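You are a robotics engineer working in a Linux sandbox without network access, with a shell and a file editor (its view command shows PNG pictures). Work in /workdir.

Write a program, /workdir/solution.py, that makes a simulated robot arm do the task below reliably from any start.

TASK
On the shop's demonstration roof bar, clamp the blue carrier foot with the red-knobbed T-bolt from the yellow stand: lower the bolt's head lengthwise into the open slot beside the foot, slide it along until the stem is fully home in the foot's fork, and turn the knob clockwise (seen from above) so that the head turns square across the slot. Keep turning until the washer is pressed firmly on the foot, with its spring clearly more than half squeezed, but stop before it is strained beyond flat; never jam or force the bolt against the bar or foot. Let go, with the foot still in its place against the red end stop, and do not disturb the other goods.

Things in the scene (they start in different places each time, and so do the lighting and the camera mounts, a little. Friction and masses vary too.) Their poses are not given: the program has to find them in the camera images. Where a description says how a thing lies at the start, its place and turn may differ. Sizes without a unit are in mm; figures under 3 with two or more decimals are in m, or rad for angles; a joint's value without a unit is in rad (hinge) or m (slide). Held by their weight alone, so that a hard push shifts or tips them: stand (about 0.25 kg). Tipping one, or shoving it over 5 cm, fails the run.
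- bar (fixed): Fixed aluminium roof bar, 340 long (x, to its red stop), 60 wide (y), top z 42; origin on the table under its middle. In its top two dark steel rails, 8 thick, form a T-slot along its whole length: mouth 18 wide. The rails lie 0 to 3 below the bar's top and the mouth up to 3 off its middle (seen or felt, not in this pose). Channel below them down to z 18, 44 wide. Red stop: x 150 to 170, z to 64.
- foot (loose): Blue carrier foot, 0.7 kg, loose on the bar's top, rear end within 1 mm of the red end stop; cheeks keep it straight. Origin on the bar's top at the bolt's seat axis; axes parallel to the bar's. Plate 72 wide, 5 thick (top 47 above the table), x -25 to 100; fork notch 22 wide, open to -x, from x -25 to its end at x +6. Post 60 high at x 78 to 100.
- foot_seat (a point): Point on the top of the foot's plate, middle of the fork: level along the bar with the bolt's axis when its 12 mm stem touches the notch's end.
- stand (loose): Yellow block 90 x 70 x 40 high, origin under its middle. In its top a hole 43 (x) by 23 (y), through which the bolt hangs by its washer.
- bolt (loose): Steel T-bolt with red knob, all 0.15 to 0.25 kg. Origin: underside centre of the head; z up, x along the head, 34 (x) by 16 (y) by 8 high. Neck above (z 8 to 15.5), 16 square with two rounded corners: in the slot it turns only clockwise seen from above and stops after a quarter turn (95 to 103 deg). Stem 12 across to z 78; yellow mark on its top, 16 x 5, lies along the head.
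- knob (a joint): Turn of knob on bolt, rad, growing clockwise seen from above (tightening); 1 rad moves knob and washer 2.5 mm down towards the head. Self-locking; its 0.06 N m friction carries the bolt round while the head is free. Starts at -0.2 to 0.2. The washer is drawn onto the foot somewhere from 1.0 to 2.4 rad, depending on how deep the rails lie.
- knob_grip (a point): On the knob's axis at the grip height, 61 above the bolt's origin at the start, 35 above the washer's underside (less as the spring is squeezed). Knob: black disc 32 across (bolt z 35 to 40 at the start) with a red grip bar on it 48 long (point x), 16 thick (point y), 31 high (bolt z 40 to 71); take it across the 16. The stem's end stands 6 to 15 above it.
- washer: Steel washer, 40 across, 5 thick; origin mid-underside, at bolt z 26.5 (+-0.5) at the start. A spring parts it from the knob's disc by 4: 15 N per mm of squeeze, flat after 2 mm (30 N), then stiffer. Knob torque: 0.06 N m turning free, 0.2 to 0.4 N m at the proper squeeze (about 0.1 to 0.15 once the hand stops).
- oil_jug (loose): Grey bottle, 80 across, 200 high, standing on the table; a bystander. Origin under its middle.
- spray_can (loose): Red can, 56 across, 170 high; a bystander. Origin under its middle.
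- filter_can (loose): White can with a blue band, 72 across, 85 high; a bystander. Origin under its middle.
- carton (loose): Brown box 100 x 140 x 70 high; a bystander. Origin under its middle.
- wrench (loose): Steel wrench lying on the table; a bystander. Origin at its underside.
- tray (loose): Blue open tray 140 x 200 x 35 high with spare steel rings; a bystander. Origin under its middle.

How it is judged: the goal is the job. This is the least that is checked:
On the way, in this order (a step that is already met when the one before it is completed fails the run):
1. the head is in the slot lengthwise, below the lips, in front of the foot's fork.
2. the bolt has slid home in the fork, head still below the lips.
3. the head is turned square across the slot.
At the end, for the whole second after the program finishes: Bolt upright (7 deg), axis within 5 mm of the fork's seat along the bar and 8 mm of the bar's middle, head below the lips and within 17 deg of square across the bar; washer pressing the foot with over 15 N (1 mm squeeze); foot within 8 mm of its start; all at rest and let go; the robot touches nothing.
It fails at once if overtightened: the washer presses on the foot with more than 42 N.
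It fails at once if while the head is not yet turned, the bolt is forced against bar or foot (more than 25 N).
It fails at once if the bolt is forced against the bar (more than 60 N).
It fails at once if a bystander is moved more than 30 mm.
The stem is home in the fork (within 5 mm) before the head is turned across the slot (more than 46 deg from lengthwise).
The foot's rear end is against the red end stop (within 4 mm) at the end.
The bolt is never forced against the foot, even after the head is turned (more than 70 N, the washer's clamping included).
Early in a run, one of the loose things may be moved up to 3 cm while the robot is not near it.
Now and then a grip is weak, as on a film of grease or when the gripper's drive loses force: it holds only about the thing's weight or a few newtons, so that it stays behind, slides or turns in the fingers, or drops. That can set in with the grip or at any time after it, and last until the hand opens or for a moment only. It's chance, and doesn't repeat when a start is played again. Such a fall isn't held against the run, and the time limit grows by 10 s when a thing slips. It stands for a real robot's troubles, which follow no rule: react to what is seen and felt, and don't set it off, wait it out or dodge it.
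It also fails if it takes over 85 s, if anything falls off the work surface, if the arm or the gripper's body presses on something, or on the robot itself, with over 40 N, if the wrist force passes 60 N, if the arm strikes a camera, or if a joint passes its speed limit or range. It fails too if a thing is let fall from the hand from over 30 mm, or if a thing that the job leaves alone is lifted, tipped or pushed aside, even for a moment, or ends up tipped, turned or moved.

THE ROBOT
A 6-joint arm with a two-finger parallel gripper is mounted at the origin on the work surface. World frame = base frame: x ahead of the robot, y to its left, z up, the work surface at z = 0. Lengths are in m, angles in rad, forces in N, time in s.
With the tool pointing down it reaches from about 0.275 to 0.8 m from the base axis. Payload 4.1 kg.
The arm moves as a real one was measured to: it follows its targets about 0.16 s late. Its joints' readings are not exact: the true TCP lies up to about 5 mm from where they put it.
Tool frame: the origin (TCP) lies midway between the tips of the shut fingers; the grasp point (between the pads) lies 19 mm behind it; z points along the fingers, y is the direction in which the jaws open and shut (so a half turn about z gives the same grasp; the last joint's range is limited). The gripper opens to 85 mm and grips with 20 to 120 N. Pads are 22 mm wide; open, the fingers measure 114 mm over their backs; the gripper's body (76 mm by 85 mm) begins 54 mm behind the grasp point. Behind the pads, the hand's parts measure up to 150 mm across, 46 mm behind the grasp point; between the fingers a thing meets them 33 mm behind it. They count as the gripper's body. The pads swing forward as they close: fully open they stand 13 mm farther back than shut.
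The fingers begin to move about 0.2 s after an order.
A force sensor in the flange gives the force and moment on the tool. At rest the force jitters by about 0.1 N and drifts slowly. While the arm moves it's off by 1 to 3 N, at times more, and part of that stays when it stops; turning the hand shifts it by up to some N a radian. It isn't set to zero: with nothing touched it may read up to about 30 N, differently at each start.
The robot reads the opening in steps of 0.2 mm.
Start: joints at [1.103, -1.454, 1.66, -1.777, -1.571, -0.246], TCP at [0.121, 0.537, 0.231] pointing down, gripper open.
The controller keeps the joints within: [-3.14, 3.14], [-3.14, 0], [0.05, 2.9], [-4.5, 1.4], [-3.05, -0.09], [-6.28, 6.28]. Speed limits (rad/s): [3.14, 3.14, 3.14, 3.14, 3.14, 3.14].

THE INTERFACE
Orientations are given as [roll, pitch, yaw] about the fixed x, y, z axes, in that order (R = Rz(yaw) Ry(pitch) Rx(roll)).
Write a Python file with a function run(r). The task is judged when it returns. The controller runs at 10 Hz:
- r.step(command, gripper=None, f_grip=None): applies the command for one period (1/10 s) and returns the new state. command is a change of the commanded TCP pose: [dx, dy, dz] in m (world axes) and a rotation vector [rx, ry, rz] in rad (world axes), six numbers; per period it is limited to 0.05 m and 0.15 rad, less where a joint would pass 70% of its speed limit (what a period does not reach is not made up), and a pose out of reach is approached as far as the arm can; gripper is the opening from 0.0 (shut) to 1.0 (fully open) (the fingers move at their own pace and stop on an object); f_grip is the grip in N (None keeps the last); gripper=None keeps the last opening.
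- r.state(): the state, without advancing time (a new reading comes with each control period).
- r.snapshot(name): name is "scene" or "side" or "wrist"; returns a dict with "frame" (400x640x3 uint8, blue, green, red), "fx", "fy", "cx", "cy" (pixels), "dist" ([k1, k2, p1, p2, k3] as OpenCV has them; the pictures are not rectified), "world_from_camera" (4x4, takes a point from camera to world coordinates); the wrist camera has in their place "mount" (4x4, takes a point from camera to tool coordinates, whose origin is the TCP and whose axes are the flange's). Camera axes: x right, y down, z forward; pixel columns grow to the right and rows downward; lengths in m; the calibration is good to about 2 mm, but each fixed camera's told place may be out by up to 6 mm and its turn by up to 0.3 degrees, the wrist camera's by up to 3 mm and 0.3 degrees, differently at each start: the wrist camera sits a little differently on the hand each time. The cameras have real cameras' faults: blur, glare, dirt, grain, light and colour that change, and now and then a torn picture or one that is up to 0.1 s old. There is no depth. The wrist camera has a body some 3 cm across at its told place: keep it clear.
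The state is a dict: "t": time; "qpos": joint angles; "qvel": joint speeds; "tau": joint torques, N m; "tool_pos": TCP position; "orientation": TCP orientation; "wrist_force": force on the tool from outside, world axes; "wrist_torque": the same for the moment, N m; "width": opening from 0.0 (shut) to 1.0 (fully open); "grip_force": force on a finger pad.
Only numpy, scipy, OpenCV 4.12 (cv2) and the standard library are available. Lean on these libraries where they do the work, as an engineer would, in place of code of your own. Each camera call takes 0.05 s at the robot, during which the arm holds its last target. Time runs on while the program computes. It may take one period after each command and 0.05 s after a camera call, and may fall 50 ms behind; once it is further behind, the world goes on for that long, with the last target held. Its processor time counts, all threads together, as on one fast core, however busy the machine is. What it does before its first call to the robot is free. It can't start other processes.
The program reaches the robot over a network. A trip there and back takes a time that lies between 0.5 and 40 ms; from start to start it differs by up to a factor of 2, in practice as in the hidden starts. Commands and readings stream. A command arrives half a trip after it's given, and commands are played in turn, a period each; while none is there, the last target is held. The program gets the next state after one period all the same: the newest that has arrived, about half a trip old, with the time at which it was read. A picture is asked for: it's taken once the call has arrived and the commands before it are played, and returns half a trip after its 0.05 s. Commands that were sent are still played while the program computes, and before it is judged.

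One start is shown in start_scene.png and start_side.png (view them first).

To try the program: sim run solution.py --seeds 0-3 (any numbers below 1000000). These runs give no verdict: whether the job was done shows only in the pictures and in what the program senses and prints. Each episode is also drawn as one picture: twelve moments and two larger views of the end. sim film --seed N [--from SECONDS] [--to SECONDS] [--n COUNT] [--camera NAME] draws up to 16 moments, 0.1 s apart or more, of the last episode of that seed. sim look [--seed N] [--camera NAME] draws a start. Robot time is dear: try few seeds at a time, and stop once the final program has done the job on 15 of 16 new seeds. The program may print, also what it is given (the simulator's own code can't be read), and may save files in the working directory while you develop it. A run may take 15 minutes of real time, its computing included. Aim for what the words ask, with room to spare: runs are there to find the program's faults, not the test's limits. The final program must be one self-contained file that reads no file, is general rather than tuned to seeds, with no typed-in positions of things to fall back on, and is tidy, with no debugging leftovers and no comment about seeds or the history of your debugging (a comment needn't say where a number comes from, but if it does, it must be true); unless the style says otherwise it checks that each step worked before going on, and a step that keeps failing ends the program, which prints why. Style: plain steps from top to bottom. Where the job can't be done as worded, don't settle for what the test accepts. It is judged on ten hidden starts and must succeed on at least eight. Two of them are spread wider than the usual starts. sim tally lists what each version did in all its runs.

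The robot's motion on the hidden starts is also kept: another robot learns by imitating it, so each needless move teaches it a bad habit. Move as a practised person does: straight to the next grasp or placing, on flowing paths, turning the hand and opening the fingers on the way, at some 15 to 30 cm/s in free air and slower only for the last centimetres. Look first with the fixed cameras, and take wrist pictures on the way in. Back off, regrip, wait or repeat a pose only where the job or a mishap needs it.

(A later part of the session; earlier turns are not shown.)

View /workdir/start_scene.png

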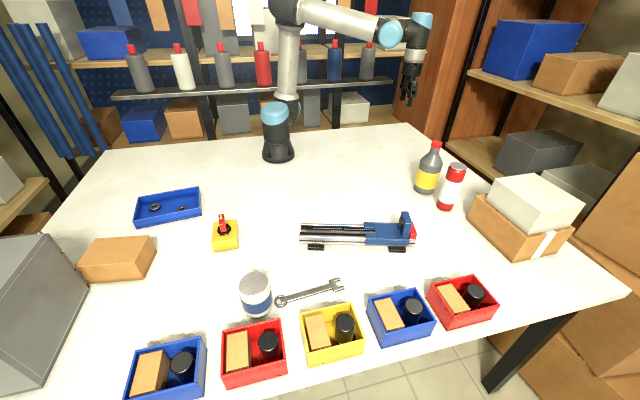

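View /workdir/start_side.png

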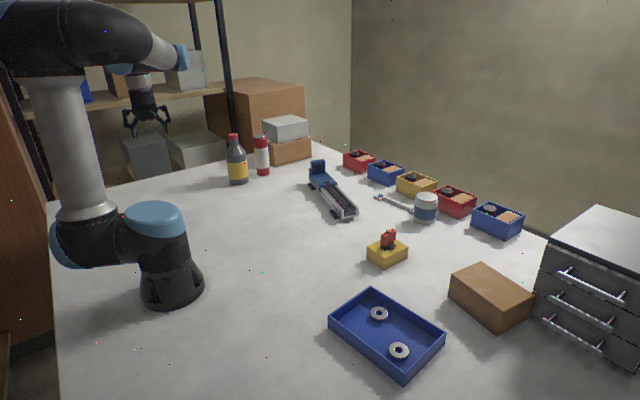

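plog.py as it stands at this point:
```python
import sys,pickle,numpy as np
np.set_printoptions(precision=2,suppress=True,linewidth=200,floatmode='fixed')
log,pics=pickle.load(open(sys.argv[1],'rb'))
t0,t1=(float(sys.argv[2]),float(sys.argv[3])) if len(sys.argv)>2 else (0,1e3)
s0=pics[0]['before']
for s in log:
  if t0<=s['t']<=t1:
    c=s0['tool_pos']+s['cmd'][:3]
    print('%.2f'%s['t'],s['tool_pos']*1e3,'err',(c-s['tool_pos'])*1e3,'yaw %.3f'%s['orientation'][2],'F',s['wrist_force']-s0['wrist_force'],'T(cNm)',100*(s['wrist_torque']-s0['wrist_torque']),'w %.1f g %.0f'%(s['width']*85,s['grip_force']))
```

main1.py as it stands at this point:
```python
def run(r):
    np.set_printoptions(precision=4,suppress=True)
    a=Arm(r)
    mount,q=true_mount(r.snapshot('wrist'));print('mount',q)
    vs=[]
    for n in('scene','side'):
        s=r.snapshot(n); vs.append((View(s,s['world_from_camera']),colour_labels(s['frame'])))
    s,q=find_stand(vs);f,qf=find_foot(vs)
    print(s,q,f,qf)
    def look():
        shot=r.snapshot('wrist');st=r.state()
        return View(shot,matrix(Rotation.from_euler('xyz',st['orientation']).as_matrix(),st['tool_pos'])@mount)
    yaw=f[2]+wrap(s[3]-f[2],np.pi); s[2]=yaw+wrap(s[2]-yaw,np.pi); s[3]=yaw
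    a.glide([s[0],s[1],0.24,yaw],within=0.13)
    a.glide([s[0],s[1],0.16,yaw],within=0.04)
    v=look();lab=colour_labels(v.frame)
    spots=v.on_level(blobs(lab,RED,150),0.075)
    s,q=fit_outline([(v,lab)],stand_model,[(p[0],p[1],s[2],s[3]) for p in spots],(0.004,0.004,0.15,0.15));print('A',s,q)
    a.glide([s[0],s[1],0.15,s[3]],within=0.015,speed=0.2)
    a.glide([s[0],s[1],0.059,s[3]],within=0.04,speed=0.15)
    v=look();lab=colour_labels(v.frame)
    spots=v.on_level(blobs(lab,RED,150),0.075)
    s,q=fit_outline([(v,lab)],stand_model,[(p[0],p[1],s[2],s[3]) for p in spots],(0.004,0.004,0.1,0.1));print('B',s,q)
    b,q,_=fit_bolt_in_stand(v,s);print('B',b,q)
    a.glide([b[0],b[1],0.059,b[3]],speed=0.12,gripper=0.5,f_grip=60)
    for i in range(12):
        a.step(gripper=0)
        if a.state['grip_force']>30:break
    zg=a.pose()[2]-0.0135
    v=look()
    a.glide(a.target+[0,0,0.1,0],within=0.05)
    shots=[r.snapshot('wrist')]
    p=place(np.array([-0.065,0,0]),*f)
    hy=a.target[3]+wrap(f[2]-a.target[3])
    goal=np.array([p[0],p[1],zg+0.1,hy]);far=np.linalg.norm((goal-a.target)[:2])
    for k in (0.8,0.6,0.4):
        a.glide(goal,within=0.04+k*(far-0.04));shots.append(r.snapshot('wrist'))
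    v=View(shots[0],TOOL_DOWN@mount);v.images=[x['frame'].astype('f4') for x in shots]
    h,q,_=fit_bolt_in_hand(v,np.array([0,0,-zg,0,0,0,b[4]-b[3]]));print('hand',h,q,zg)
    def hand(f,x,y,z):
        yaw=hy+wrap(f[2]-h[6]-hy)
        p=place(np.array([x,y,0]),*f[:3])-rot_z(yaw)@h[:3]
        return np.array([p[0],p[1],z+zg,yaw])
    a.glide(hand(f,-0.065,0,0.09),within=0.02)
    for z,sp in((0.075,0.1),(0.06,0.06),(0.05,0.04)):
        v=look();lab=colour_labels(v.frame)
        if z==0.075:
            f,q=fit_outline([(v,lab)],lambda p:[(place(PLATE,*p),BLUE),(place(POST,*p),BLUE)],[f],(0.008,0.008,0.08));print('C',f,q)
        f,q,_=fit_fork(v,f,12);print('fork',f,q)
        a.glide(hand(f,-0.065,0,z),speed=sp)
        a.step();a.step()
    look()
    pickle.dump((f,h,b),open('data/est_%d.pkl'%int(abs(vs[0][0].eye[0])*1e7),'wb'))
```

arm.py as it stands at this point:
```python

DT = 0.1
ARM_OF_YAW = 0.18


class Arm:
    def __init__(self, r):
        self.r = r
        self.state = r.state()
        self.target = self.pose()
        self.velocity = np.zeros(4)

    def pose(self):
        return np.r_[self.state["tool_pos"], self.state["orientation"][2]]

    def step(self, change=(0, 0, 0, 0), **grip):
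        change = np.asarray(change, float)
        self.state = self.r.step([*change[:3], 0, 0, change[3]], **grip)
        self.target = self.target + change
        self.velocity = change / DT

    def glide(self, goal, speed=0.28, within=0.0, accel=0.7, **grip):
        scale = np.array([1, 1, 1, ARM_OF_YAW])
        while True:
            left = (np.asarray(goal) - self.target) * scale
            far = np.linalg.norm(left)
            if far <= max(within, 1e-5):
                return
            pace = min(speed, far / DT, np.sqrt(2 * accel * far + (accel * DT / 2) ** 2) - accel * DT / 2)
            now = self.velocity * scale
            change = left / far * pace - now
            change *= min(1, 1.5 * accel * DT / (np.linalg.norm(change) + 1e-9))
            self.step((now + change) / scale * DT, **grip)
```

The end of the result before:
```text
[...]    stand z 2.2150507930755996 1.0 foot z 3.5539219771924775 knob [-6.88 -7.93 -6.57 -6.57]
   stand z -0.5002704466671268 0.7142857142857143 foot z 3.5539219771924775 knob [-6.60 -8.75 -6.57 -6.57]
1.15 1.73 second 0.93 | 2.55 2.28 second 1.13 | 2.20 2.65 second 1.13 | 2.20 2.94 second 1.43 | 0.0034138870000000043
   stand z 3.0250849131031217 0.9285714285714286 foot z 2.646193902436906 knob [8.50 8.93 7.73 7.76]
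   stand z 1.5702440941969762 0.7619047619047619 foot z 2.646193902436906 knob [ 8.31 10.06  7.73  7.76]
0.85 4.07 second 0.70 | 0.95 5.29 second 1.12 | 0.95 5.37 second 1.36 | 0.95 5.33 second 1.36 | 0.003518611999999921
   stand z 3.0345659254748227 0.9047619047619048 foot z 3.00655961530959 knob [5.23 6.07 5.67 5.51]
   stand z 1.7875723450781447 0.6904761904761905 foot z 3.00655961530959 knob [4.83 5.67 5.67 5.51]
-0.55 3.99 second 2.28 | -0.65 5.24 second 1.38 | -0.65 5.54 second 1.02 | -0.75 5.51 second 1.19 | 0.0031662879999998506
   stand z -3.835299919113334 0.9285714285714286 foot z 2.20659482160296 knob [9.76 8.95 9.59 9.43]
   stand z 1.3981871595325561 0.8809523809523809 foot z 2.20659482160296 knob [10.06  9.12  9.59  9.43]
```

```bash
cd /workdir; python3 - <<'E'
s=open('main1.py').read()
s=s.replace("shot=r.snapshot('wrist');st=r.state()","st=a.state;shot=r.snapshot('wrist')")
s=s[:s.index("    a.glide(hand(f,-0.065,0,0.09)")]+'''    h[6]=(2*h[6]+b[4]-b[3])/3
    a.glide(hand(f,-0.065,0,0.085),within=0.015)
    v=look();lab=colour_labels(v.frame)
    f,q=fit_outline([(v,lab)],lambda p:[(place(PLATE,*p),BLUE),(place(POST,*p),BLUE)],[f],(0.008,0.008,0.08))
    f,q,_=fit_fork(v,f,12);y=MOUTH_OFFSETS[mouth_evidence(v,f).argmax()];ev=0
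    for z,sp in((0.065,0.08),(0.052,0.05),(0.046,0.025)):
        a.glide(hand(f,-0.065,y,z),speed=sp)
        v=look()
        f,q,_=fit_fork(v,f,8);ev=ev+mouth_evidence(v,f);y=MOUTH_OFFSETS[ev.argmax()];print('fork',f,q,y)
    a.glide(hand(f,-0.065,y,0.044),speed=0.02)
    a.step([0,0,-0.0004,0]);F0=a.state['wrist_force'].copy()
    a.step([0,0,-0.0004,0]);F0=(F0+a.state['wrist_force'])/2
    ex=np.array([np.cos(f[2]),np.sin(f[2]),0]);ey=np.array([-ex[1],ex[0],0]);ez=np.array([0,0,1.])
    def F(): return a.state['wrist_force']-F0
    def give(d,band=2.5,gain=0.025e-3):
        x=F()@d
        return d*np.sign(x)*max(abs(x)-band,0)*gain
    def mv(d,dy=0): a.step([*d,dy])
    print('descend',a.state['t'])
    while a.target[2]-zg>0.0218:
        z=a.target[2]-zg
        if F()[2]>4:
            print('blocked',z);mv(ez*0.002);look();return
        mv(-ez*min(0.0005 if z>0.0375 else 0.0025,z-0.0217)+give(ey))
    print('slide',a.state['t'])
    def along(): return (a.target-hand(f,0,y,0))[:3]@ex
    while F()@ex>-6 and along()<0.006:
        x=along()
        sp=0.0005 if -0.044<x<-0.039 or x>-0.002 else min(0.004,(-0.0435 if x<-0.044 else -0.0015)-x)
        mv(ex*sp+give(ey))
    print('home',a.state['t'],along(),F()@ex)
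    if along()<-0.005: mv(-ex*0.002);return
    for i in range(4): mv(give(ex,1.5,0.04e-3))
    print('touch',a.state['t'])
    F0[2]=a.state['wrist_force'][2]
    while F()[2]<3 and a.target[2]-zg>0.017: mv(-ez*0.0003)
    zt=a.pose()[2]+F()[2]/46e3
    print('touched',a.state['t'],(zt-zg)*1e3-20.5)
    mv(ez*(zt+0.0004-a.target[2]))
    y0=a.target[3];turned=0;pulled=False
    while turned<5.2:
        w=min(0.12 if turned<2.3 else 0.07,0.04+turned)
        depth=zt-a.pose()[2]-min(F()[2],0)/46e3
        if turned>2 and F()[2]<-4: pulled=True
        if pulled: w=0.05
        if pulled and depth>0.0012: break
        d=(rot_z(a.target[3])-rot_z(a.target[3]-w))@h[:3]
        mv(d+give(ex,4)+give(ey,4)+give(ez,3,0.015e-3)-ez*pulled*w*0.0025,-w);turned+=w
        if abs(turned-2.0)<0.06: look()
    print('turned',turned,a.state['t'])
    for i in range(5): a.step()
    print('depth',zt-a.pose()[2]-min(F()[2],0)/46e3)
    look()
    for i in range(4): a.step(gripper=0.45)
    a.glide(a.target+[0,0,0.07,0])
    look()
'''
open('main2.py','w').write(s)
E
sed -i 's/^ARM_OF_YAW = 0.18/ARM_OF_YAW = 0.2/' arm.py; cat vis.py edge.py models.py arm.py main2.py rec.py > dev.py; sim run dev.py --seeds 7-8
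```

```text
seed 7: ran (21.57 s, 0.27 s of it while the program computed)
  peaks (forces smoothed over 0.04 s; joint_speed as a share of its limit): {'wrist_N': 9.05, 'joint_speed': 0.38}
  printed:
    mount 1.0
    [ 0.4881 -0.1568  0.2837  0.3409] 0.7607442103145801 [0.5708 0.2622 1.4366] 0.46126289129012105
    A [ 0.4945 -0.1603  0.3189  0.5076] 0.7953644608125255
    B [ 0.4942 -0.1598  0.313   0.4684] 0.8432738934468796
    B [ 0.4946 -0.1595  0.0149  0.4614  0.3468 -0.0001  0.0001  0.3245] 0.9523809523809523
    hand [-0.0004 -0.0001 -0.0459  0.0008  0.0022  0.0001 -0.1157] 0.8620689655172413 0.045589700485519746
    fork [0.5736 0.2607 1.4063 0.0035] 1.0 0.0027499999999999773
    fork [0.5736 0.2608 1.4062 0.0036] 1.0 0.0027499999999999773
    fork [0.5736 0.2608 1.4065 0.0038] 1.0 0.0027499999999999773
    descend 8.7083
    slide 10.6083
    home 13.7083 0.0009999999999998979 -6.478093127822217
    touch 14.1083
    touched 14.4083 0.8897622137499681
    turned 3.4699999999999975 18.7583
    depth 0.0013516063179309368
    data/run_11574489_191.pkl
seed 8: ran (21.78 s, 0.17 s of it while the program computed)
  peaks (forces smoothed over 0.04 s; joint_speed as a share of its limit): {'wrist_N': 10.7, 'joint_speed': 0.38}
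  printed:
    mount 1.0
    [ 0.5404 -0.1429 -0.1056  0.2354] 0.7484905709556962 [0.5719 0.1833 1.7705] 0.5202466352570808
    A [ 0.5357 -0.1401 -0.1782 -0.3002] 0.8230465200010363
    B [ 0.5362 -0.1395 -0.1588 -0.2966] 0.834423316667865
    B [ 0.536  -0.1395  0.0162 -0.3184 -0.148   0.0002 -0.0003 -0.1638] 0.9047619047619048
    hand [-0.0003 -0.0002 -0.0455  0.0012 -0.0254 -0.004   0.1641] 0.9655172413793104 0.04558955281760621
    fork [0.5637 0.1865 1.748  0.002 ] 1.0 -0.0006500000000000106
    fork [0.5638 0.1864 1.7471 0.0024] 1.0 -0.0006500000000000106
    fork [0.5638 0.1864 1.7466 0.0025] 1.0 -0.0006500000000000106
    descend 9.225
    slide 11.125
    home 14.625 0.0029999999999998704 -6.674163387489382
    touch 15.025
    touched 15.425 0.6574032999049244
    turned 2.9799999999999986 18.975
    depth 0.0013490103436414602
    data/run_11965065_194.pkl
seed 7 drawn, picture: /workdir/pics/film_24_7.png
seed 8 drawn, picture: /workdir/pics/film_24_8.png
2 run
```

```bash
cd /workdir; python3 plog.py data/run_11574489_191.pkl 8.5 22; python3 plog.py data/run_11965065_194.pkl 13.3 22
```

View /workdir/pics/film_24_7.png

```text
8.51 [560.00 197.47  91.68] err [ 0.15  0.01 -2.08] yaw 1.522 F [-0.41  0.01 -1.23] T(cNm) [-0.35 -0.02  3.86] w 15.0 g 60
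8.61 [560.01 197.46  90.36] err [ 0.14  0.02 -1.17] yaw 1.522 F [-0.18 -0.42 -1.45] T(cNm) [-1.05  1.30  3.99] w 15.0 g 60
8.71 [559.99 197.46  89.44] err [ 0.15  0.02 -0.65] yaw 1.522 F [-0.22 -0.16 -1.94] T(cNm) [-2.12 -0.07  4.92] w 15.0 g 60
8.81 [560.01 197.46  88.87] err [ 0.14  0.02 -0.58] yaw 1.522 F [-0.20  0.24 -1.84] T(cNm) [-1.18  0.25  2.74] w 15.0 g 60
8.91 [560.01 197.46  88.37] err [ 0.14  0.02 -0.58] yaw 1.522 F [-0.06  0.18 -1.83] T(cNm) [-1.55 -0.30  2.69] w 15.0 g 60
9.01 [560.01 197.46  87.86] err [ 0.13  0.02 -0.57] yaw 1.522 F [-0.10  0.76 -1.89] T(cNm) [ 0.26 -1.03  2.96] w 15.0 g 60
9.11 [560.01 197.46  87.37] err [ 0.13  0.02 -0.58] yaw 1.522 F [-0.30  1.05 -2.35] T(cNm) [-0.47  1.98  1.80] w 15.0 g 60
9.21 [560.01 197.46  86.86] err [ 0.14  0.02 -0.57] yaw 1.522 F [-0.46  0.90 -2.30] T(cNm) [-1.50  0.30  2.90] w 15.0 g 60
9.31 [560.01 197.46  86.36] err [ 0.13  0.02 -0.57] yaw 1.522 F [-0.68  0.45 -2.23] T(cNm) [-0.39  0.98  3.08] w 15.0 g 60
9.41 [560.01 197.46  85.87] err [ 0.13  0.02 -0.57] yaw 1.522 F [-0.88  0.71 -1.98] T(cNm) [-0.88  1.31  1.59] w 15.0 g 60
9.51 [560.02 197.46  85.38] err [ 0.12  0.02 -0.58] yaw 1.522 F [-0.61  0.67 -1.53] T(cNm) [-0.23 -5.00  2.57] w 15.0 g 60
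9.61 [560.05 197.46  84.89] err [ 0.10  0.03 -0.60] yaw 1.522 F [-0.63  1.45 -1.36] T(cNm) [ 0.02 -7.90  2.25] w 15.0 g 60
9.71 [560.06 197.46  84.40] err [ 0.09  0.02 -0.61] yaw 1.522 F [-0.72  0.87 -1.34] T(cNm) [-0.72 -8.00  3.50] w 15.0 g 60
9.81 [560.06 197.45  83.90] err [ 0.09  0.03 -0.61] yaw 1.522 F [-0.52  0.23 -1.47] T(cNm) [-2.31 -6.97  2.11] w 15.0 g 60
9.91 [560.06 197.46  83.41] err [ 0.08  0.03 -0.62] yaw 1.522 F [-0.26  0.54 -0.91] T(cNm) [ -1.10 -10.00   4.34] w 15.0 g 60
10.01 [560.08 197.46  82.75] err [ 0.06  0.02 -2.46] yaw 1.522 F [-0.10  1.18 -0.83] T(cNm) [-0.50 -5.40  3.76] w 15.0 g 60
10.11 [560.08 197.47  81.11] err [ 0.07  0.02 -3.32] yaw 1.522 F [-0.50  1.01 -1.33] T(cNm) [-0.11 -6.37  1.76] w 15.0 g 60
10.21 [560.08 197.46  78.89] err [ 0.07  0.03 -3.60] yaw 1.522 F [-0.83  0.62 -2.38] T(cNm) [ -3.63 -10.12   3.65] w 15.0 g 60
10.31 [560.07 197.46  76.47] err [ 0.07  0.03 -3.67] yaw 1.522 F [-0.38  0.99 -1.80] T(cNm) [-3.09 -9.33  2.77] w 15.0 g 60
10.41 [560.07 197.45  73.99] err [ 0.07  0.03 -3.70] yaw 1.522 F [-0.62  0.37 -1.26] T(cNm) [-1.21 -9.43  2.93] w 15.0 g 60
10.51 [560.06 197.46  71.49] err [ 0.08  0.02 -3.70] yaw 1.522 F [-0.40  0.76 -1.38] T(cNm) [ 0.26 -9.49  3.05] w 15.0 g 60
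10.61 [560.02 197.45  69.13] err [ 0.12  0.03 -1.84] yaw 1.522 F [ 0.11  0.61 -1.14] T(cNm) [-2.18 -9.37  2.04] w 15.0 g 60
10.71 [560.08 197.77  67.80] err [ 0.72  3.66 -0.51] yaw 1.522 F [-0.79  0.13 -1.38] T(cNm) [-10.97  -6.78   2.63] w 15.0 g 60
10.81 [560.45 200.00  67.31] err [ 1.00  5.37 -0.02] yaw 1.522 F [-1.20  0.11 -1.50] T(cNm) [-6.04 -1.81  4.16] w 15.0 g 60
10.91 [561.01 203.42  67.16] err [1.10 5.90 0.13] yaw 1.522 F [-0.44  0.81 -1.76] T(cNm) [-1.77 -0.00  4.38] w 15.0 g 60
11.01 [561.64 207.21  67.12] err [1.12 6.06 0.17] yaw 1.522 F [ 0.83  1.16 -2.37] T(cNm) [ 0.63 -4.29  2.08] w 15.0 g 60
11.11 [562.29 211.11  67.10] err [1.12 6.11 0.19] yaw 1.522 F [-0.30  0.14 -3.44] T(cNm) [-3.87 -1.00  5.16] w 15.0 g 60
11.21 [562.90 214.83  67.10] err [0.76 3.86 0.19] yaw 1.522 F [-0.84  0.50 -1.90] T(cNm) [ 0.63 -1.96  4.72] w 15.0 g 60
11.31 [563.29 217.30  67.09] err [0.45 1.88 0.20] yaw 1.522 F [-0.16 -0.43 -1.60] T(cNm) [-1.59 -0.51  4.48] w 15.0 g 60
11.41 [563.51 218.57  67.09] err [0.31 1.11 0.20] yaw 1.522 F [ 0.33 -1.02 -2.55] T(cNm) [-2.53 -1.97  2.76] w 15.0 g 60
11.51 [563.62 219.29  67.09] err [0.29 0.88 0.20] yaw 1.522 F [ 0.59 -0.67 -2.49] T(cNm) [-4.68 -2.70  5.58] w 15.0 g 60
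11.61 [563.72 219.85  67.09] err [0.27 0.81 0.20] yaw 1.522 F [ 0.65 -1.45 -2.04] T(cNm) [-5.74 -2.30  3.53] w 15.0 g 60
11.71 [563.80 220.37  67.09] err [0.27 0.79 0.20] yaw 1.522 F [ 0.46 -0.84 -1.89] T(cNm) [-4.17 -1.06  3.19] w 15.0 g 60
11.81 [563.89 220.87  67.08] err [0.27 0.79 0.21] yaw 1.522 F [ 0.43 -0.89 -2.20] T(cNm) [-4.24 -1.87  4.19] w 15.0 g 60
11.91 [563.97 221.36  67.09] err [0.27 0.79 0.20] yaw 1.522 F [ 0.11 -0.31 -2.12] T(cNm) [-2.81 -0.22  3.41] w 15.0 g 60
12.01 [564.05 221.85  67.09] err [0.27 0.79 0.20] yaw 1.522 F [ 0.47 -0.64 -2.57] T(cNm) [-5.28 -2.51  2.91] w 15.0 g 60
12.11 [564.13 222.35  67.09] err [0.26 0.79 0.20] yaw 1.522 F [ 0.50 -0.44 -2.36] T(cNm) [-3.96 -2.52  5.26] w 15.0 g 60
12.21 [564.22 222.84  67.09] err [0.26 0.79 0.20] yaw 1.522 F [ 0.62 -0.67 -2.09] T(cNm) [-3.38 -2.88  3.59] w 15.0 g 60
12.31 [564.35 223.62  67.08] err [0.79 3.95 0.21] yaw 1.522 F [ 0.53 -0.89 -2.61] T(cNm) [-9.56 -0.98  4.04] w 15.0 g 60
12.41 [564.77 226.07  67.09] err [1.02 5.45 0.20] yaw 1.522 F [-0.80 -0.26 -2.38] T(cNm) [-5.33 -0.03  4.76] w 15.0 g 60
12.51 [565.35 229.53  67.10] err [1.09 5.93 0.19] yaw 1.522 F [-1.25 -0.22 -1.97] T(cNm) [-2.17 -0.40  5.59] w 15.0 g 60
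12.61 [565.98 233.34  67.10] err [1.12 6.07 0.19] yaw 1.522 F [ 0.18  0.48 -2.80] T(cNm) [-1.70 -0.96  1.27] w 15.0 g 60
12.71 [566.62 237.24  67.09] err [1.13 6.11 0.20] yaw 1.522 F [-0.53  1.04 -1.31] T(cNm) [-0.46  1.44  2.43] w 15.0 g 60
12.81 [567.28 241.17  67.10] err [1.12 6.13 0.19] yaw 1.522 F [-0.24  0.05 -1.60] T(cNm) [-3.62 -1.03  4.05] w 15.0 g 60
12.91 [567.94 245.11  67.10] err [1.12 6.14 0.19] yaw 1.522 F [-0.70  1.37 -1.05] T(cNm) [-4.63 -0.29  1.81] w 15.0 g 60
13.01 [568.60 249.05  67.11] err [1.11 6.14 0.18] yaw 1.522 F [-0.61 -0.24 -1.70] T(cNm) [-6.53  2.15  4.58] w 15.0 g 60
13.11 [569.26 252.99  67.12] err [1.10 6.15 0.17] yaw 1.522 F [-1.28 -0.11 -0.43] T(cNm) [-4.64  1.59  5.66] w 15.0 g 60
13.21 [569.87 256.69  67.12] err [0.66 3.44 0.17] yaw 1.522 F [-0.22 -0.19 -1.69] T(cNm) [-4.88 -0.74  3.42] w 15.0 g 60
13.31 [570.23 258.92  67.12] err [0.39 1.70 0.17] yaw 1.522 F [ 0.17 -0.76 -1.29] T(cNm) [-6.67 -1.53  3.31] w 15.0 g 60
13.41 [570.42 260.03  67.12] err [0.27 1.08 0.17] yaw 1.522 F [-0.40 -0.53 -1.36] T(cNm) [-8.42 -0.18  3.39] w 15.0 g 60
13.51 [570.53 260.55  67.11] err [0.24 1.06 0.18] yaw 1.522 F [-1.15 -2.85 -0.19] T(cNm) [-81.33  24.48   4.41] w 15.0 g 60
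13.61 [570.61 260.81  67.10] err [0.25 1.29 0.19] yaw 1.522 F [-1.71 -4.51  0.16] T(cNm) [-134.00   42.01    3.50] w 15.0 g 60
13.71 [570.71 261.20  67.11] err [0.23 1.39 0.18] yaw 1.521 F [-2.66 -6.45  0.91] T(cNm) [-182.80   59.41    5.52] w 15.0 g 60
13.81 [570.76 261.39  67.10] err [0.15 1.01 0.19] yaw 1.521 F [-3.36 -8.52  2.16] T(cNm) [-241.79   86.64    7.43] w 15.0 g 60
13.91 [570.78 261.41  67.11] err [0.08 0.71 0.18] yaw 1.521 F [-3.52 -8.27  2.09] T(cNm) [-241.44   88.74    6.74] w 15.0 g 60
14.01 [570.79 261.28  67.11] err [0.03 0.56 0.18] yaw 1.521 F [-2.70 -7.42  1.29] T(cNm) [-217.40   68.43    5.31] w 15.0 g 60
14.11 [570.77 261.19  67.12] err [0.01 0.42 0.17] yaw 1.521 F [-1.83 -6.40  0.38] T(cNm) [-181.24   50.19    6.88] w 15.0 g 60
14.21 [570.73 261.10  67.10] err [ 0.04  0.51 -0.11] yaw 1.521 F [-2.09 -5.73  0.90] T(cNm) [-156.60   43.67    5.28] w 15.0 g 60
14.31 [570.75 261.07  67.02] err [ 0.03  0.54 -0.34] yaw 1.521 F [-2.94 -5.30  2.73] T(cNm) [-151.93   65.67    7.30] w 15.0 g 60
14.41 [570.77 261.06  66.89] err [ 0.01  0.55 -0.50] yaw 1.521 F [-3.46 -5.81  4.33] T(cNm) [-157.69   86.66    8.12] w 15.0 g 60
14.51 [570.78 261.06  66.81] err [0.00 0.55 0.57] yaw 1.521 F [-3.65 -5.92  4.45] T(cNm) [-158.63   90.10    7.98] w 15.0 g 60
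14.61 [570.72 261.06  66.98] err [0.06 0.50 0.41] yaw 1.518 F [-2.12 -4.82 -1.14] T(cNm) [-138.21   37.45    8.76] w 15.0 g 60
14.71 [570.63 261.05  67.04] err [0.19 0.50 0.35] yaw 1.491 F [-2.73 -4.94 -0.78] T(cNm) [-128.58   58.99    7.15] w 15.0 g 60
14.81 [570.44 261.09  67.03] err [0.42 0.44 0.37] yaw 1.430 F [-4.76 -4.00  0.56] T(cNm) [-126.87  121.00    8.37] w 15.0 g 60
14.91 [570.42 261.09  67.05] err [0.49 0.42 0.35] yaw 1.335 F [-3.59 -4.29  2.58] T(cNm) [-126.26  121.83    6.25] w 15.0 g 60
15.01 [570.46 261.09  67.05] err [0.49 0.40 0.34] yaw 1.223 F [-3.93 -4.84  0.44] T(cNm) [-121.55  119.28    3.83] w 15.0 g 60
15.11 [570.52 261.10  67.06] err [0.48 0.36 0.33] yaw 1.106 F [-2.91 -5.51  1.04] T(cNm) [-114.42  107.57    1.10] w 15.0 g 60
15.21 [570.59 261.11  67.07] err [0.45 0.29 0.33] yaw 0.987 F [-2.35 -5.11 -1.22] T(cNm) [-100.33   94.49    1.18] w 15.0 g 60
15.31 [570.68 261.11  67.08] err [0.40 0.24 0.32] yaw 0.867 F [-1.11 -5.64  0.27] T(cNm) [-83.74  74.86  -4.00] w 15.0 g 60
15.41 [570.76 261.12  67.10] err [0.35 0.16 0.29] yaw 0.747 F [-2.04 -3.69 -1.68] T(cNm) [-62.30  53.65  -3.82] w 15.0 g 60
15.51 [570.86 261.14  67.12] err [0.29 0.11 0.27] yaw 0.627 F [-1.59 -3.43 -1.33] T(cNm) [-41.99  29.05  -6.90] w 15.0 g 60
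15.61 [570.89 261.19  67.11] err [0.30 0.01 0.28] yaw 0.507 F [-1.70 -3.90 -3.35] T(cNm) [-11.61  35.93 -10.42] w 15.0 g 60
15.71 [570.86 261.29  67.11] err [ 0.35 -0.12  0.27] yaw 0.387 F [-0.25 -2.47 -2.27] T(cNm) [ 17.28  47.54 -11.60] w 15.0 g 60
15.81 [570.85 261.36  67.11] err [ 0.39 -0.24  0.28] yaw 0.267 F [-1.86 -2.28 -2.27] T(cNm) [ 40.56  60.02 -10.65] w 15.0 g 60
15.91 [570.82 261.38  67.10] err [ 0.43 -0.31  0.29] yaw 0.147 F [-2.45 -2.04 -0.95] T(cNm) [ 49.84  67.62 -11.76] w 15.0 g 60
16.01 [570.80 261.39  67.09] err [ 0.46 -0.37  0.29] yaw 0.027 F [-5.84 -2.22 -0.45] T(cNm) [ 57.83  84.60 -14.03] w 15.0 g 60
16.11 [570.72 261.47  67.08] err [ 0.52 -0.49  0.30] yaw -0.092 F [-6.71 -0.33 -0.17] T(cNm) [107.26 133.84 -12.08] w 15.0 g 60
16.21 [570.48 261.70  67.04] err [ 0.69 -0.76  0.35] yaw -0.212 F [-6.94 -1.11 -1.16] T(cNm) [148.55 174.67 -11.16] w 15.0 g 60
16.31 [570.35 261.76  66.99] err [ 0.76 -0.86  0.39] yaw -0.332 F [-8.46 -0.41 -0.64] T(cNm) [159.06 189.43 -12.82] w 15.0 g 60
16.46 [570.25 261.74  66.93] err [ 0.75 -0.87  0.46] yaw -0.484 F [-7.97  0.16 -1.51] T(cNm) [165.84 162.16  -9.04] w 15.0 g 60
16.56 [570.21 261.70  66.90] err [ 0.68 -0.87  0.48] yaw -0.583 F [-6.98  0.18 -1.91] T(cNm) [170.55 133.11 -11.51] w 15.0 g 60
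16.66 [570.17 261.65  66.88] err [ 0.62 -0.85  0.50] yaw -0.696 F [-5.99  0.85 -2.09] T(cNm) [170.25 101.79  -8.84] w 15.0 g 59
16.76 [570.15 261.60  66.88] err [ 0.58 -0.81  0.51] yaw -0.808 F [-5.53  0.26 -5.78] T(cNm) [170.92  69.87 -10.73] w 15.0 g 59
16.86 [570.15 261.55  66.86] err [ 0.53 -0.77  0.36] yaw -0.897 F [-5.30 -0.55 -4.84] T(cNm) [172.57  44.62  -8.90] w 15.0 g 59
16.96 [570.17 261.52  66.80] err [ 0.48 -0.76  0.25] yaw -0.963 F [-5.87 -0.36 -4.40] T(cNm) [173.46  28.78  -8.91] w 15.0 g 59
17.06 [570.19 261.51  66.74] err [ 0.40 -0.75  0.16] yaw -1.018 F [-5.29  0.11 -4.30] T(cNm) [164.27  31.06  -7.13] w 15.0 g 59
17.16 [570.22 261.49  66.66] err [ 0.33 -0.75  0.09] yaw -1.070 F [-5.53 -0.84 -2.51] T(cNm) [172.41  13.37  -8.66] w 15.0 g 59
17.26 [570.25 261.49  66.58] err [ 0.26 -0.76  0.05] yaw -1.120 F [-5.13 -0.32 -1.81] T(cNm) [164.34  12.58  -6.91] w 15.0 g 59
17.36 [570.27 261.47  66.53] err [ 0.20 -0.74 -0.03] yaw -1.170 F [-5.23  0.23 -2.08] T(cNm) [167.16  -4.54  -7.42] w 15.0 g 60
17.46 [570.30 261.45  66.45] err [ 0.12 -0.74 -0.08] yaw -1.220 F [-5.33 -0.46 -2.41] T(cNm) [162.78  -3.87  -5.63] w 15.0 g 60
17.56 [570.34 261.42  66.43] err [ 0.04 -0.71 -0.17] yaw -1.270 F [-4.66  0.70 -2.31] T(cNm) [159.95 -24.85  -5.43] w 15.0 g 60
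17.66 [570.36 261.41  66.34] err [-0.01 -0.71 -0.21] yaw -1.320 F [-4.31 -0.06 -1.89] T(cNm) [161.09 -37.40  -4.45] w 15.0 g 60
17.76 [570.41 261.37  66.31] err [-0.08 -0.67 -0.31] yaw -1.370 F [-4.68  0.46 -0.91] T(cNm) [147.09 -36.25  -3.13] w 15.0 g 60
17.86 [570.44 261.34  66.24] err [-0.15 -0.66 -0.36] yaw -1.420 F [-5.09  0.25 -1.41] T(cNm) [148.35 -53.08  -1.65] w 15.0 g 60
17.96 [570.48 261.32  66.16] err [-0.22 -0.64 -0.40] yaw -1.470 F [-3.49  0.09  1.79] T(cNm) [143.85 -57.59  -1.11] w 15.0 g 60
18.06 [570.52 261.28  66.14] err [-0.29 -0.60 -0.51] yaw -1.520 F [-3.95 -0.35  1.47] T(cNm) [131.74 -67.21  -0.84] w 15.0 g 60
18.16 [570.56 261.25  66.05] err [-0.35 -0.58 -0.55] yaw -1.570 F [-4.37  0.05  0.53] T(cNm) [131.32 -82.39   0.37] w 15.0 g 60
18.26 [570.62 261.23  66.01] err [-0.43 -0.57 -0.63] yaw -1.621 F [-3.46 -0.46  2.75] T(cNm) [115.26 -71.17   2.09] w 15.0 g 60
18.36 [570.66 261.18  65.96] err [-0.49 -0.52 -0.71] yaw -1.671 F [-4.74 -0.35  2.55] T(cNm) [112.05 -89.03   3.36] w 15.0 g 60
18.46 [570.70 261.15  65.88] err [-0.57 -0.49 -0.76] yaw -1.721 F [-4.21 -0.65  2.06] T(cNm) [ 107.97 -102.01    5.51] w 15.0 g 60
18.56 [570.76 261.13  65.85] err [-0.64 -0.47 -0.84] yaw -1.771 F [-4.45 -1.01  4.40] T(cNm) [ 92.11 -97.75   4.22] w 15.0 g 61
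18.66 [570.79 261.09  65.78] err [-0.70 -0.43 -0.89] yaw -1.821 F [-2.65 -0.72  2.97] T(cNm) [  90.59 -115.27    6.41] w 15.0 g 60
18.76 [570.84 261.05  65.71] err [-0.77 -0.39 -0.94] yaw -1.871 F [-2.34 -1.22  3.73] T(cNm) [  85.71 -129.78    8.89] w 15.0 g 61
18.86 [570.90 261.01  65.69] err [-0.83 -0.35 -0.92] yaw -1.916 F [-1.76 -1.21  5.53] T(cNm) [  71.60 -134.08    9.89] w 15.0 g 61
18.96 [570.93 260.99  65.65] err [-0.86 -0.32 -0.88] yaw -1.937 F [-2.71 -1.82  4.20] T(cNm) [  68.80 -138.95    9.32] w 15.0 g 61
19.06 [570.93 260.98  65.64] err [-0.86 -0.32 -0.87] yaw -1.945 F [-2.45 -1.89  3.58] T(cNm) [  70.48 -140.38   10.99] w 15.0 g 61
19.16 [570.94 260.97  65.63] err [-0.87 -0.31 -0.86] yaw -1.947 F [-2.09 -2.10  3.80] T(cNm) [  68.87 -143.66   11.57] w 15.0 g 61
19.26 [570.94 260.97  65.63] err [-0.87 -0.31 -0.86] yaw -1.948 F [-2.26 -1.96  3.68] T(cNm) [  70.66 -141.67   11.70] w 15.0 g 61
19.41 [570.94 260.97  65.63] err [-0.87 -0.31 -0.86] yaw -1.948 F [-2.26 -2.13  3.57] T(cNm) [  69.07 -143.24   12.58] w 15.0 g 61
19.51 [570.94 260.97  65.63] err [-0.87 -0.31 -0.86] yaw -1.948 F [-2.06 -1.56  3.54] T(cNm) [  70.97 -141.92   11.57] w 15.0 g 61
19.61 [570.09 260.66  64.84] err [-0.02 -0.00 -0.07] yaw -1.948 F [-7.69 -3.20 -0.53] T(cNm) [-10.85  17.72 -12.63] w 28.2 g 0
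19.71 [570.07 260.65  64.77] err [ 0.00  0.01 -0.00] yaw -1.948 F [-7.98 -3.27 -0.28] T(cNm) [-11.03  17.33 -12.76] w 38.1 g 0
19.81 [569.93 260.62  65.54] err [0.14 0.04 9.72] yaw -1.948 F [-7.78 -3.40 -1.67] T(cNm) [-12.41  16.34 -13.03] w 38.3 g 0
19.91 [569.85 260.59  72.23] err [ 0.22  0.07 24.04] yaw -1.948 F [-7.31 -3.07 -1.98] T(cNm) [ -9.52  17.50 -13.15] w 38.3 g 0
20.01 [570.09 260.65  87.15] err [-0.02  0.01 29.09] yaw -1.948 F [-7.71 -3.54 -0.36] T(cNm) [-10.59  13.69 -11.82] w 38.3 g 0
20.11 [570.39 260.73 105.30] err [-0.33 -0.07 23.93] yaw -1.948 F [-7.76 -1.59  1.02] T(cNm) [ -9.24  15.91 -10.73] w 38.3 g 0
20.21 [570.46 260.76 120.44] err [-0.40 -0.10 14.33] yaw -1.948 F [-6.33 -0.52  1.77] T(cNm) [ -8.98  14.52 -11.74] w 38.3 g 0
13.32 [567.69 166.47  67.13] err [-0.98  6.08  0.16] yaw 1.580 F [ 2.37  0.16 -1.59] T(cNm) [-1.72 -3.01  3.98] w 15.0 g 60
13.43 [566.99 170.40  67.13] err [-0.98  6.09  0.16] yaw 1.580 F [ 1.78 -0.68 -1.68] T(cNm) [-1.70 -4.71  3.49] w 15.0 g 60
13.53 [566.30 174.34  67.14] err [-0.99  6.09  0.15] yaw 1.580 F [ 2.89 -2.56 -1.46] T(cNm) [-2.29 -3.73  3.69] w 15.0 g 60
13.62 [565.60 178.28  67.13] err [-0.99  6.09  0.16] yaw 1.580 F [ 2.28 -0.27 -0.31] T(cNm) [-2.37 -3.77  1.89] w 15.0 g 60
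13.72 [564.94 181.97  67.14] err [-0.50  3.38  0.15] yaw 1.580 F [ 0.95  0.08 -2.54] T(cNm) [ 1.88 -3.96  1.37] w 15.0 g 60
13.82 [564.53 184.20  67.14] err [-0.18  1.65  0.15] yaw 1.580 F [ 2.11  0.71 -1.92] T(cNm) [ 2.26 -3.36  2.49] w 15.0 g 60
13.93 [564.33 185.31  67.13] err [-0.07  1.03  0.16] yaw 1.580 F [ 2.08  0.29 -1.97] T(cNm) [-0.89 -5.13  3.08] w 15.0 g 60
14.03 [564.21 185.99  67.13] err [-0.03  0.84  0.16] yaw 1.580 F [ 2.65  0.46 -1.70] T(cNm) [-0.33 -4.49  2.90] w 15.0 g 60
14.12 [564.11 186.53  67.13] err [-0.03  0.79  0.16] yaw 1.580 F [ 2.07  0.19 -1.94] T(cNm) [-1.24 -4.89  2.19] w 15.0 g 60
14.22 [564.05 186.93  67.14] err [-0.05  0.88  0.15] yaw 1.580 F [ 2.65 -1.99 -2.33] T(cNm) [-49.95 -11.14   3.92] w 15.0 g 60
14.32 [564.02 187.17  67.15] err [-0.11  1.13  0.14] yaw 1.580 F [ 2.97 -3.94 -1.85] T(cNm) [-115.53  -18.03    4.08] w 15.0 g 60
14.43 [563.97 187.56  67.16] err [-0.15  1.23  0.13] yaw 1.580 F [ 3.45 -4.71 -2.23] T(cNm) [-116.12  -21.26    5.84] w 15.0 g 60
14.53 [563.90 188.01  67.16] err [-0.17  1.28  0.13] yaw 1.580 F [ 3.56 -5.01 -2.14] T(cNm) [-147.24  -27.22    5.65] w 15.0 g 60
14.62 [563.87 188.25  67.18] err [-0.22  1.53  0.11] yaw 1.580 F [ 3.87 -7.40 -2.01] T(cNm) [-213.87  -33.66    6.27] w 15.0 g 60
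14.72 [563.85 188.43  67.19] err [-0.17  1.14  0.10] yaw 1.580 F [ 4.00 -9.41 -2.07] T(cNm) [-264.03  -36.20    6.65] w 15.0 g 60
14.82 [563.85 188.44  67.19] err [-0.12  0.86  0.10] yaw 1.580 F [ 3.74 -9.23 -1.95] T(cNm) [-263.56  -34.60    7.02] w 15.0 g 60
14.93 [563.88 188.30  67.19] err [-0.10  0.72  0.10] yaw 1.579 F [ 3.88 -8.74 -2.22] T(cNm) [-244.03  -37.49    6.58] w 15.0 g 60
15.03 [563.89 188.20  67.18] err [-0.06  0.56  0.11] yaw 1.580 F [ 3.68 -7.72 -2.07] T(cNm) [-215.97  -32.34    7.47] w 15.0 g 60
15.12 [563.91 188.10  67.15] err [-0.08  0.67 -0.16] yaw 1.580 F [ 3.18 -6.88 -1.79] T(cNm) [-187.99  -27.17    4.21] w 15.0 g 60
15.22 [563.95 188.06  67.06] err [-0.12  0.70 -0.37] yaw 1.580 F [ 2.60 -6.74  0.14] T(cNm) [-183.27   -6.10    6.02] w 15.0 g 60
15.32 [564.00 188.05  66.91] err [-0.17  0.71 -0.52] yaw 1.580 F [ 2.71 -6.58  0.81] T(cNm) [-179.81   -5.95    5.57] w 15.0 g 60
15.43 [564.04 188.05  66.67] err [-0.21  0.71 -0.58] yaw 1.580 F [ 2.65 -6.58  1.58] T(cNm) [-175.79  -10.08    4.83] w 15.0 g 60
15.53 [564.06 188.05  66.56] err [-0.23  0.71  0.59] yaw 1.580 F [ 2.15 -6.40  2.25] T(cNm) [-176.31   -1.82    5.52] w 15.0 g 60
15.62 [563.97 188.05  66.74] err [-0.12  0.69  0.43] yaw 1.576 F [ 3.95 -5.59 -2.52] T(cNm) [-169.08  -46.51    5.22] w 15.0 g 60
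15.72 [563.88 188.03  66.83] err [-0.01  0.70  0.34] yaw 1.549 F [ 3.40 -6.53 -3.07] T(cNm) [-171.15  -27.33    3.51] w 15.0 g 60
15.82 [563.70 188.00  66.81] err [0.22 0.71 0.36] yaw 1.488 F [-0.86 -7.25 -1.21] T(cNm) [-182.44   49.18    4.95] w 15.0 g 60
15.93 [563.61 187.99  66.79] err [0.34 0.69 0.37] yaw 1.393 F [-0.58 -6.00 -2.32] T(cNm) [-178.57   61.45    5.21] w 15.0 g 60
16.02 [563.64 188.01  66.81] err [0.34 0.67 0.36] yaw 1.281 F [-2.25 -5.94 -2.25] T(cNm) [-168.94   58.36    1.94] w 15.0 g 60
16.12 [563.69 188.02  66.82] err [0.29 0.65 0.34] yaw 1.164 F [-3.15 -3.71 -2.03] T(cNm) [-159.37   56.46    0.21] w 15.0 g 60
16.23 [563.71 188.05  66.84] err [0.25 0.61 0.33] yaw 1.045 F [-3.27 -3.66 -0.99] T(cNm) [-147.65   55.08   -1.35] w 15.0 g 60
16.32 [563.72 188.08  66.84] err [0.23 0.57 0.32] yaw 0.925 F [-3.34 -2.61 -0.98] T(cNm) [-137.65   53.72   -4.49] w 15.0 g 60
16.43 [563.71 188.11  66.86] err [0.22 0.52 0.31] yaw 0.805 F [-5.11 -0.18 -3.30] T(cNm) [-123.17   45.93   -4.82] w 15.0 g 60
16.52 [563.71 188.15  66.87] err [0.17 0.45 0.30] yaw 0.685 F [-4.73  1.35 -2.30] T(cNm) [-108.06   43.30   -5.89] w 15.0 g 60
16.62 [563.69 188.18  66.88] err [0.16 0.39 0.28] yaw 0.565 F [-4.75  2.57 -2.19] T(cNm) [-91.48  36.71 -10.42] w 15.0 g 60
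16.73 [563.66 188.22  66.90] err [0.14 0.34 0.27] yaw 0.445 F [-4.17  5.03 -0.95] T(cNm) [-72.13  33.84 -10.05] w 15.0 g 60
16.82 [563.64 188.26  66.93] err [0.14 0.33 0.24] yaw 0.325 F [-4.32  4.96 -1.06] T(cNm) [-56.13  28.45  -8.10] w 15.0 g 60
16.93 [563.62 188.33  66.93] err [0.13 0.30 0.23] yaw 0.205 F [-3.71  7.47 -0.71] T(cNm) [-42.87  22.41 -11.22] w 15.0 g 60
17.02 [563.60 188.42  66.95] err [0.13 0.30 0.22] yaw 0.085 F [-3.59  8.42 -0.52] T(cNm) [-29.78  15.77 -13.42] w 15.0 g 60
17.12 [563.59 188.53  66.96] err [0.12 0.31 0.20] yaw -0.035 F [-2.57 11.59 -1.23] T(cNm) [-19.28  14.24 -11.68] w 15.0 g 60
17.23 [563.46 188.62  66.92] err [0.23 0.40 0.25] yaw -0.154 F [-5.36 10.26  0.07] T(cNm) [-28.81  74.36 -10.06] w 15.0 g 60
17.32 [563.34 188.73  66.79] err [0.27 0.45 0.37] yaw -0.274 F [-2.58 11.04 -3.19] T(cNm) [-34.25  29.68  -2.81] w 15.0 g 60
17.48 [563.27 188.88  66.67] err [0.31 0.47 0.50] yaw -0.426 F [-1.23 10.33 -5.96] T(cNm) [-39.37   1.69  -0.37] w 15.0 g 59
17.57 [563.25 188.97  66.62] err [0.30 0.53 0.53] yaw -0.526 F [-1.13 11.68 -6.27] T(cNm) [-43.58 -17.74   3.21] w 15.0 g 59
17.68 [563.24 189.08  66.56] err [0.27 0.62 0.45] yaw -0.631 F [ 0.58 12.87 -6.58] T(cNm) [-53.51 -34.22   5.41] w 15.0 g 59
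17.77 [563.24 189.19  66.48] err [0.23 0.73 0.38] yaw -0.709 F [ 2.06 12.32 -6.66] T(cNm) [-72.16 -41.58   8.15] w 15.0 g 59
17.88 [563.24 189.30  66.39] err [0.18 0.84 0.33] yaw -0.768 F [ 2.56 11.41 -6.67] T(cNm) [-96.39 -42.30   7.90] w 15.0 g 59
17.98 [563.25 189.40  66.29] err [0.13 0.91 0.27] yaw -0.821 F [ 3.47  9.59 -5.82] T(cNm) [-123.92  -41.38    9.91] w 15.0 g 59
18.07 [563.27 189.50  66.20] err [0.09 0.95 0.23] yaw -0.872 F [ 4.00  9.95 -5.49] T(cNm) [-146.37  -44.74   10.85] w 15.0 g 59
18.18 [563.29 189.58  66.12] err [0.03 1.01 0.18] yaw -0.923 F [ 4.12  9.68 -3.35] T(cNm) [-163.18  -45.10   13.76] w 15.0 g 59
18.27 [563.30 189.65  66.04] err [-0.01  1.07  0.14] yaw -0.973 F [ 5.02  9.01 -3.99] T(cNm) [-178.77  -48.06   14.34] w 15.0 g 60
18.38 [563.32 189.72  65.96] err [-0.06  1.11  0.09] yaw -1.023 F [ 5.07  8.51 -2.72] T(cNm) [-194.67  -49.69   16.84] w 15.0 g 60
18.48 [563.34 189.79  65.88] err [-0.11  1.14  0.05] yaw -1.073 F [ 4.99  6.53 -2.55] T(cNm) [-208.47  -52.66   16.62] w 15.0 g 60
18.57 [563.36 189.84  65.79] err [-0.15  1.15  0.00] yaw -1.123 F [ 6.50  7.10 -1.84] T(cNm) [-220.09  -54.61   18.28] w 15.0 g 60
18.68 [563.38 189.89  65.72] err [-0.17  1.17 -0.04] yaw -1.173 F [ 6.87  6.73 -2.39] T(cNm) [-228.68  -57.33   21.24] w 15.0 g 60
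18.77 [563.42 189.92  65.65] err [-0.19  1.19 -0.10] yaw -1.223 F [ 7.01  6.18 -1.39] T(cNm) [-235.23  -61.33   22.69] w 15.0 g 60
18.88 [563.46 189.96  65.57] err [-0.21  1.20 -0.14] yaw -1.273 F [ 6.76  6.64 -0.52] T(cNm) [-243.08  -60.63   25.44] w 15.0 g 60
18.98 [563.49 189.99  65.49] err [-0.24  1.23 -0.19] yaw -1.323 F [ 6.80  5.95 -0.15] T(cNm) [-248.32  -57.28   26.33] w 15.0 g 60
19.07 [563.54 190.02  65.43] err [-0.29  1.21 -0.13] yaw -1.368 F [6.92 5.45 1.04] T(cNm) [-257.20  -50.36   25.36] w 15.0 g 60
19.18 [563.56 190.03  65.39] err [-0.30  1.20 -0.10] yaw -1.390 F [7.11 5.47 0.57] T(cNm) [-258.24  -53.86   28.60] w 15.0 g 60
19.27 [563.56 190.03  65.37] err [-0.31  1.19 -0.07] yaw -1.397 F [7.50 5.62 0.28] T(cNm) [-257.78  -53.93   27.32] w 15.0 g 60
19.38 [563.57 190.03  65.40] err [-0.32  1.19 -0.10] yaw -1.399 F [7.64 5.63 1.19] T(cNm) [-261.50  -45.24   27.90] w 15.0 g 60
19.48 [563.57 190.03  65.40] err [-0.32  1.19 -0.10] yaw -1.400 F [7.22 5.75 1.23] T(cNm) [-262.04  -48.06   26.57] w 15.0 g 60
19.62 [563.57 190.03  65.40] err [-0.32  1.19 -0.10] yaw -1.400 F [7.30 5.90 1.33] T(cNm) [-258.56  -46.90   29.17] w 15.0 g 60
19.73 [563.57 190.03  65.40] err [-0.32  1.19 -0.10] yaw -1.400 F [7.32 5.54 1.16] T(cNm) [-261.00  -46.21   27.70] w 15.0 g 60
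19.82 [563.30 191.08  65.31] err [-0.05  0.14 -0.02] yaw -1.400 F [ 6.53 16.32 -0.57] T(cNm) [ 23.61 -18.05   2.83] w 28.2 g 0
19.93 [563.26 191.20  65.30] err [-0.01  0.02 -0.00] yaw -1.400 F [ 6.51 16.09 -0.18] T(cNm) [ 23.82 -16.30   3.04] w 38.1 g 0
20.02 [563.11 191.20  66.08] err [0.14 0.03 9.71] yaw -1.400 F [ 6.74 16.12 -1.28] T(cNm) [ 23.11 -17.86   3.51] w 38.3 g 0
20.12 [563.03 191.18  72.78] err [ 0.22  0.04 24.02] yaw -1.400 F [ 6.94 16.71 -1.48] T(cNm) [ 22.78 -18.12   2.06] w 38.3 g 0
20.23 [563.30 191.21  87.71] err [-0.05  0.01 29.07] yaw -1.400 F [ 7.44 17.13 -2.10] T(cNm) [ 20.87 -17.78   2.56] w 38.3 g 0
20.32 [563.60 191.25 105.82] err [-0.35 -0.03 23.94] yaw -1.400 F [ 6.95 14.32  1.51] T(cNm) [ 24.56 -18.86   2.16] w 38.3 g 0
20.43 [563.67 191.27 120.94] err [-0.42 -0.05 14.36] yaw -1.400 F [ 6.16 16.85  0.24] T(cNm) [ 22.35 -19.23   2.16] w 38.3 g 0
```

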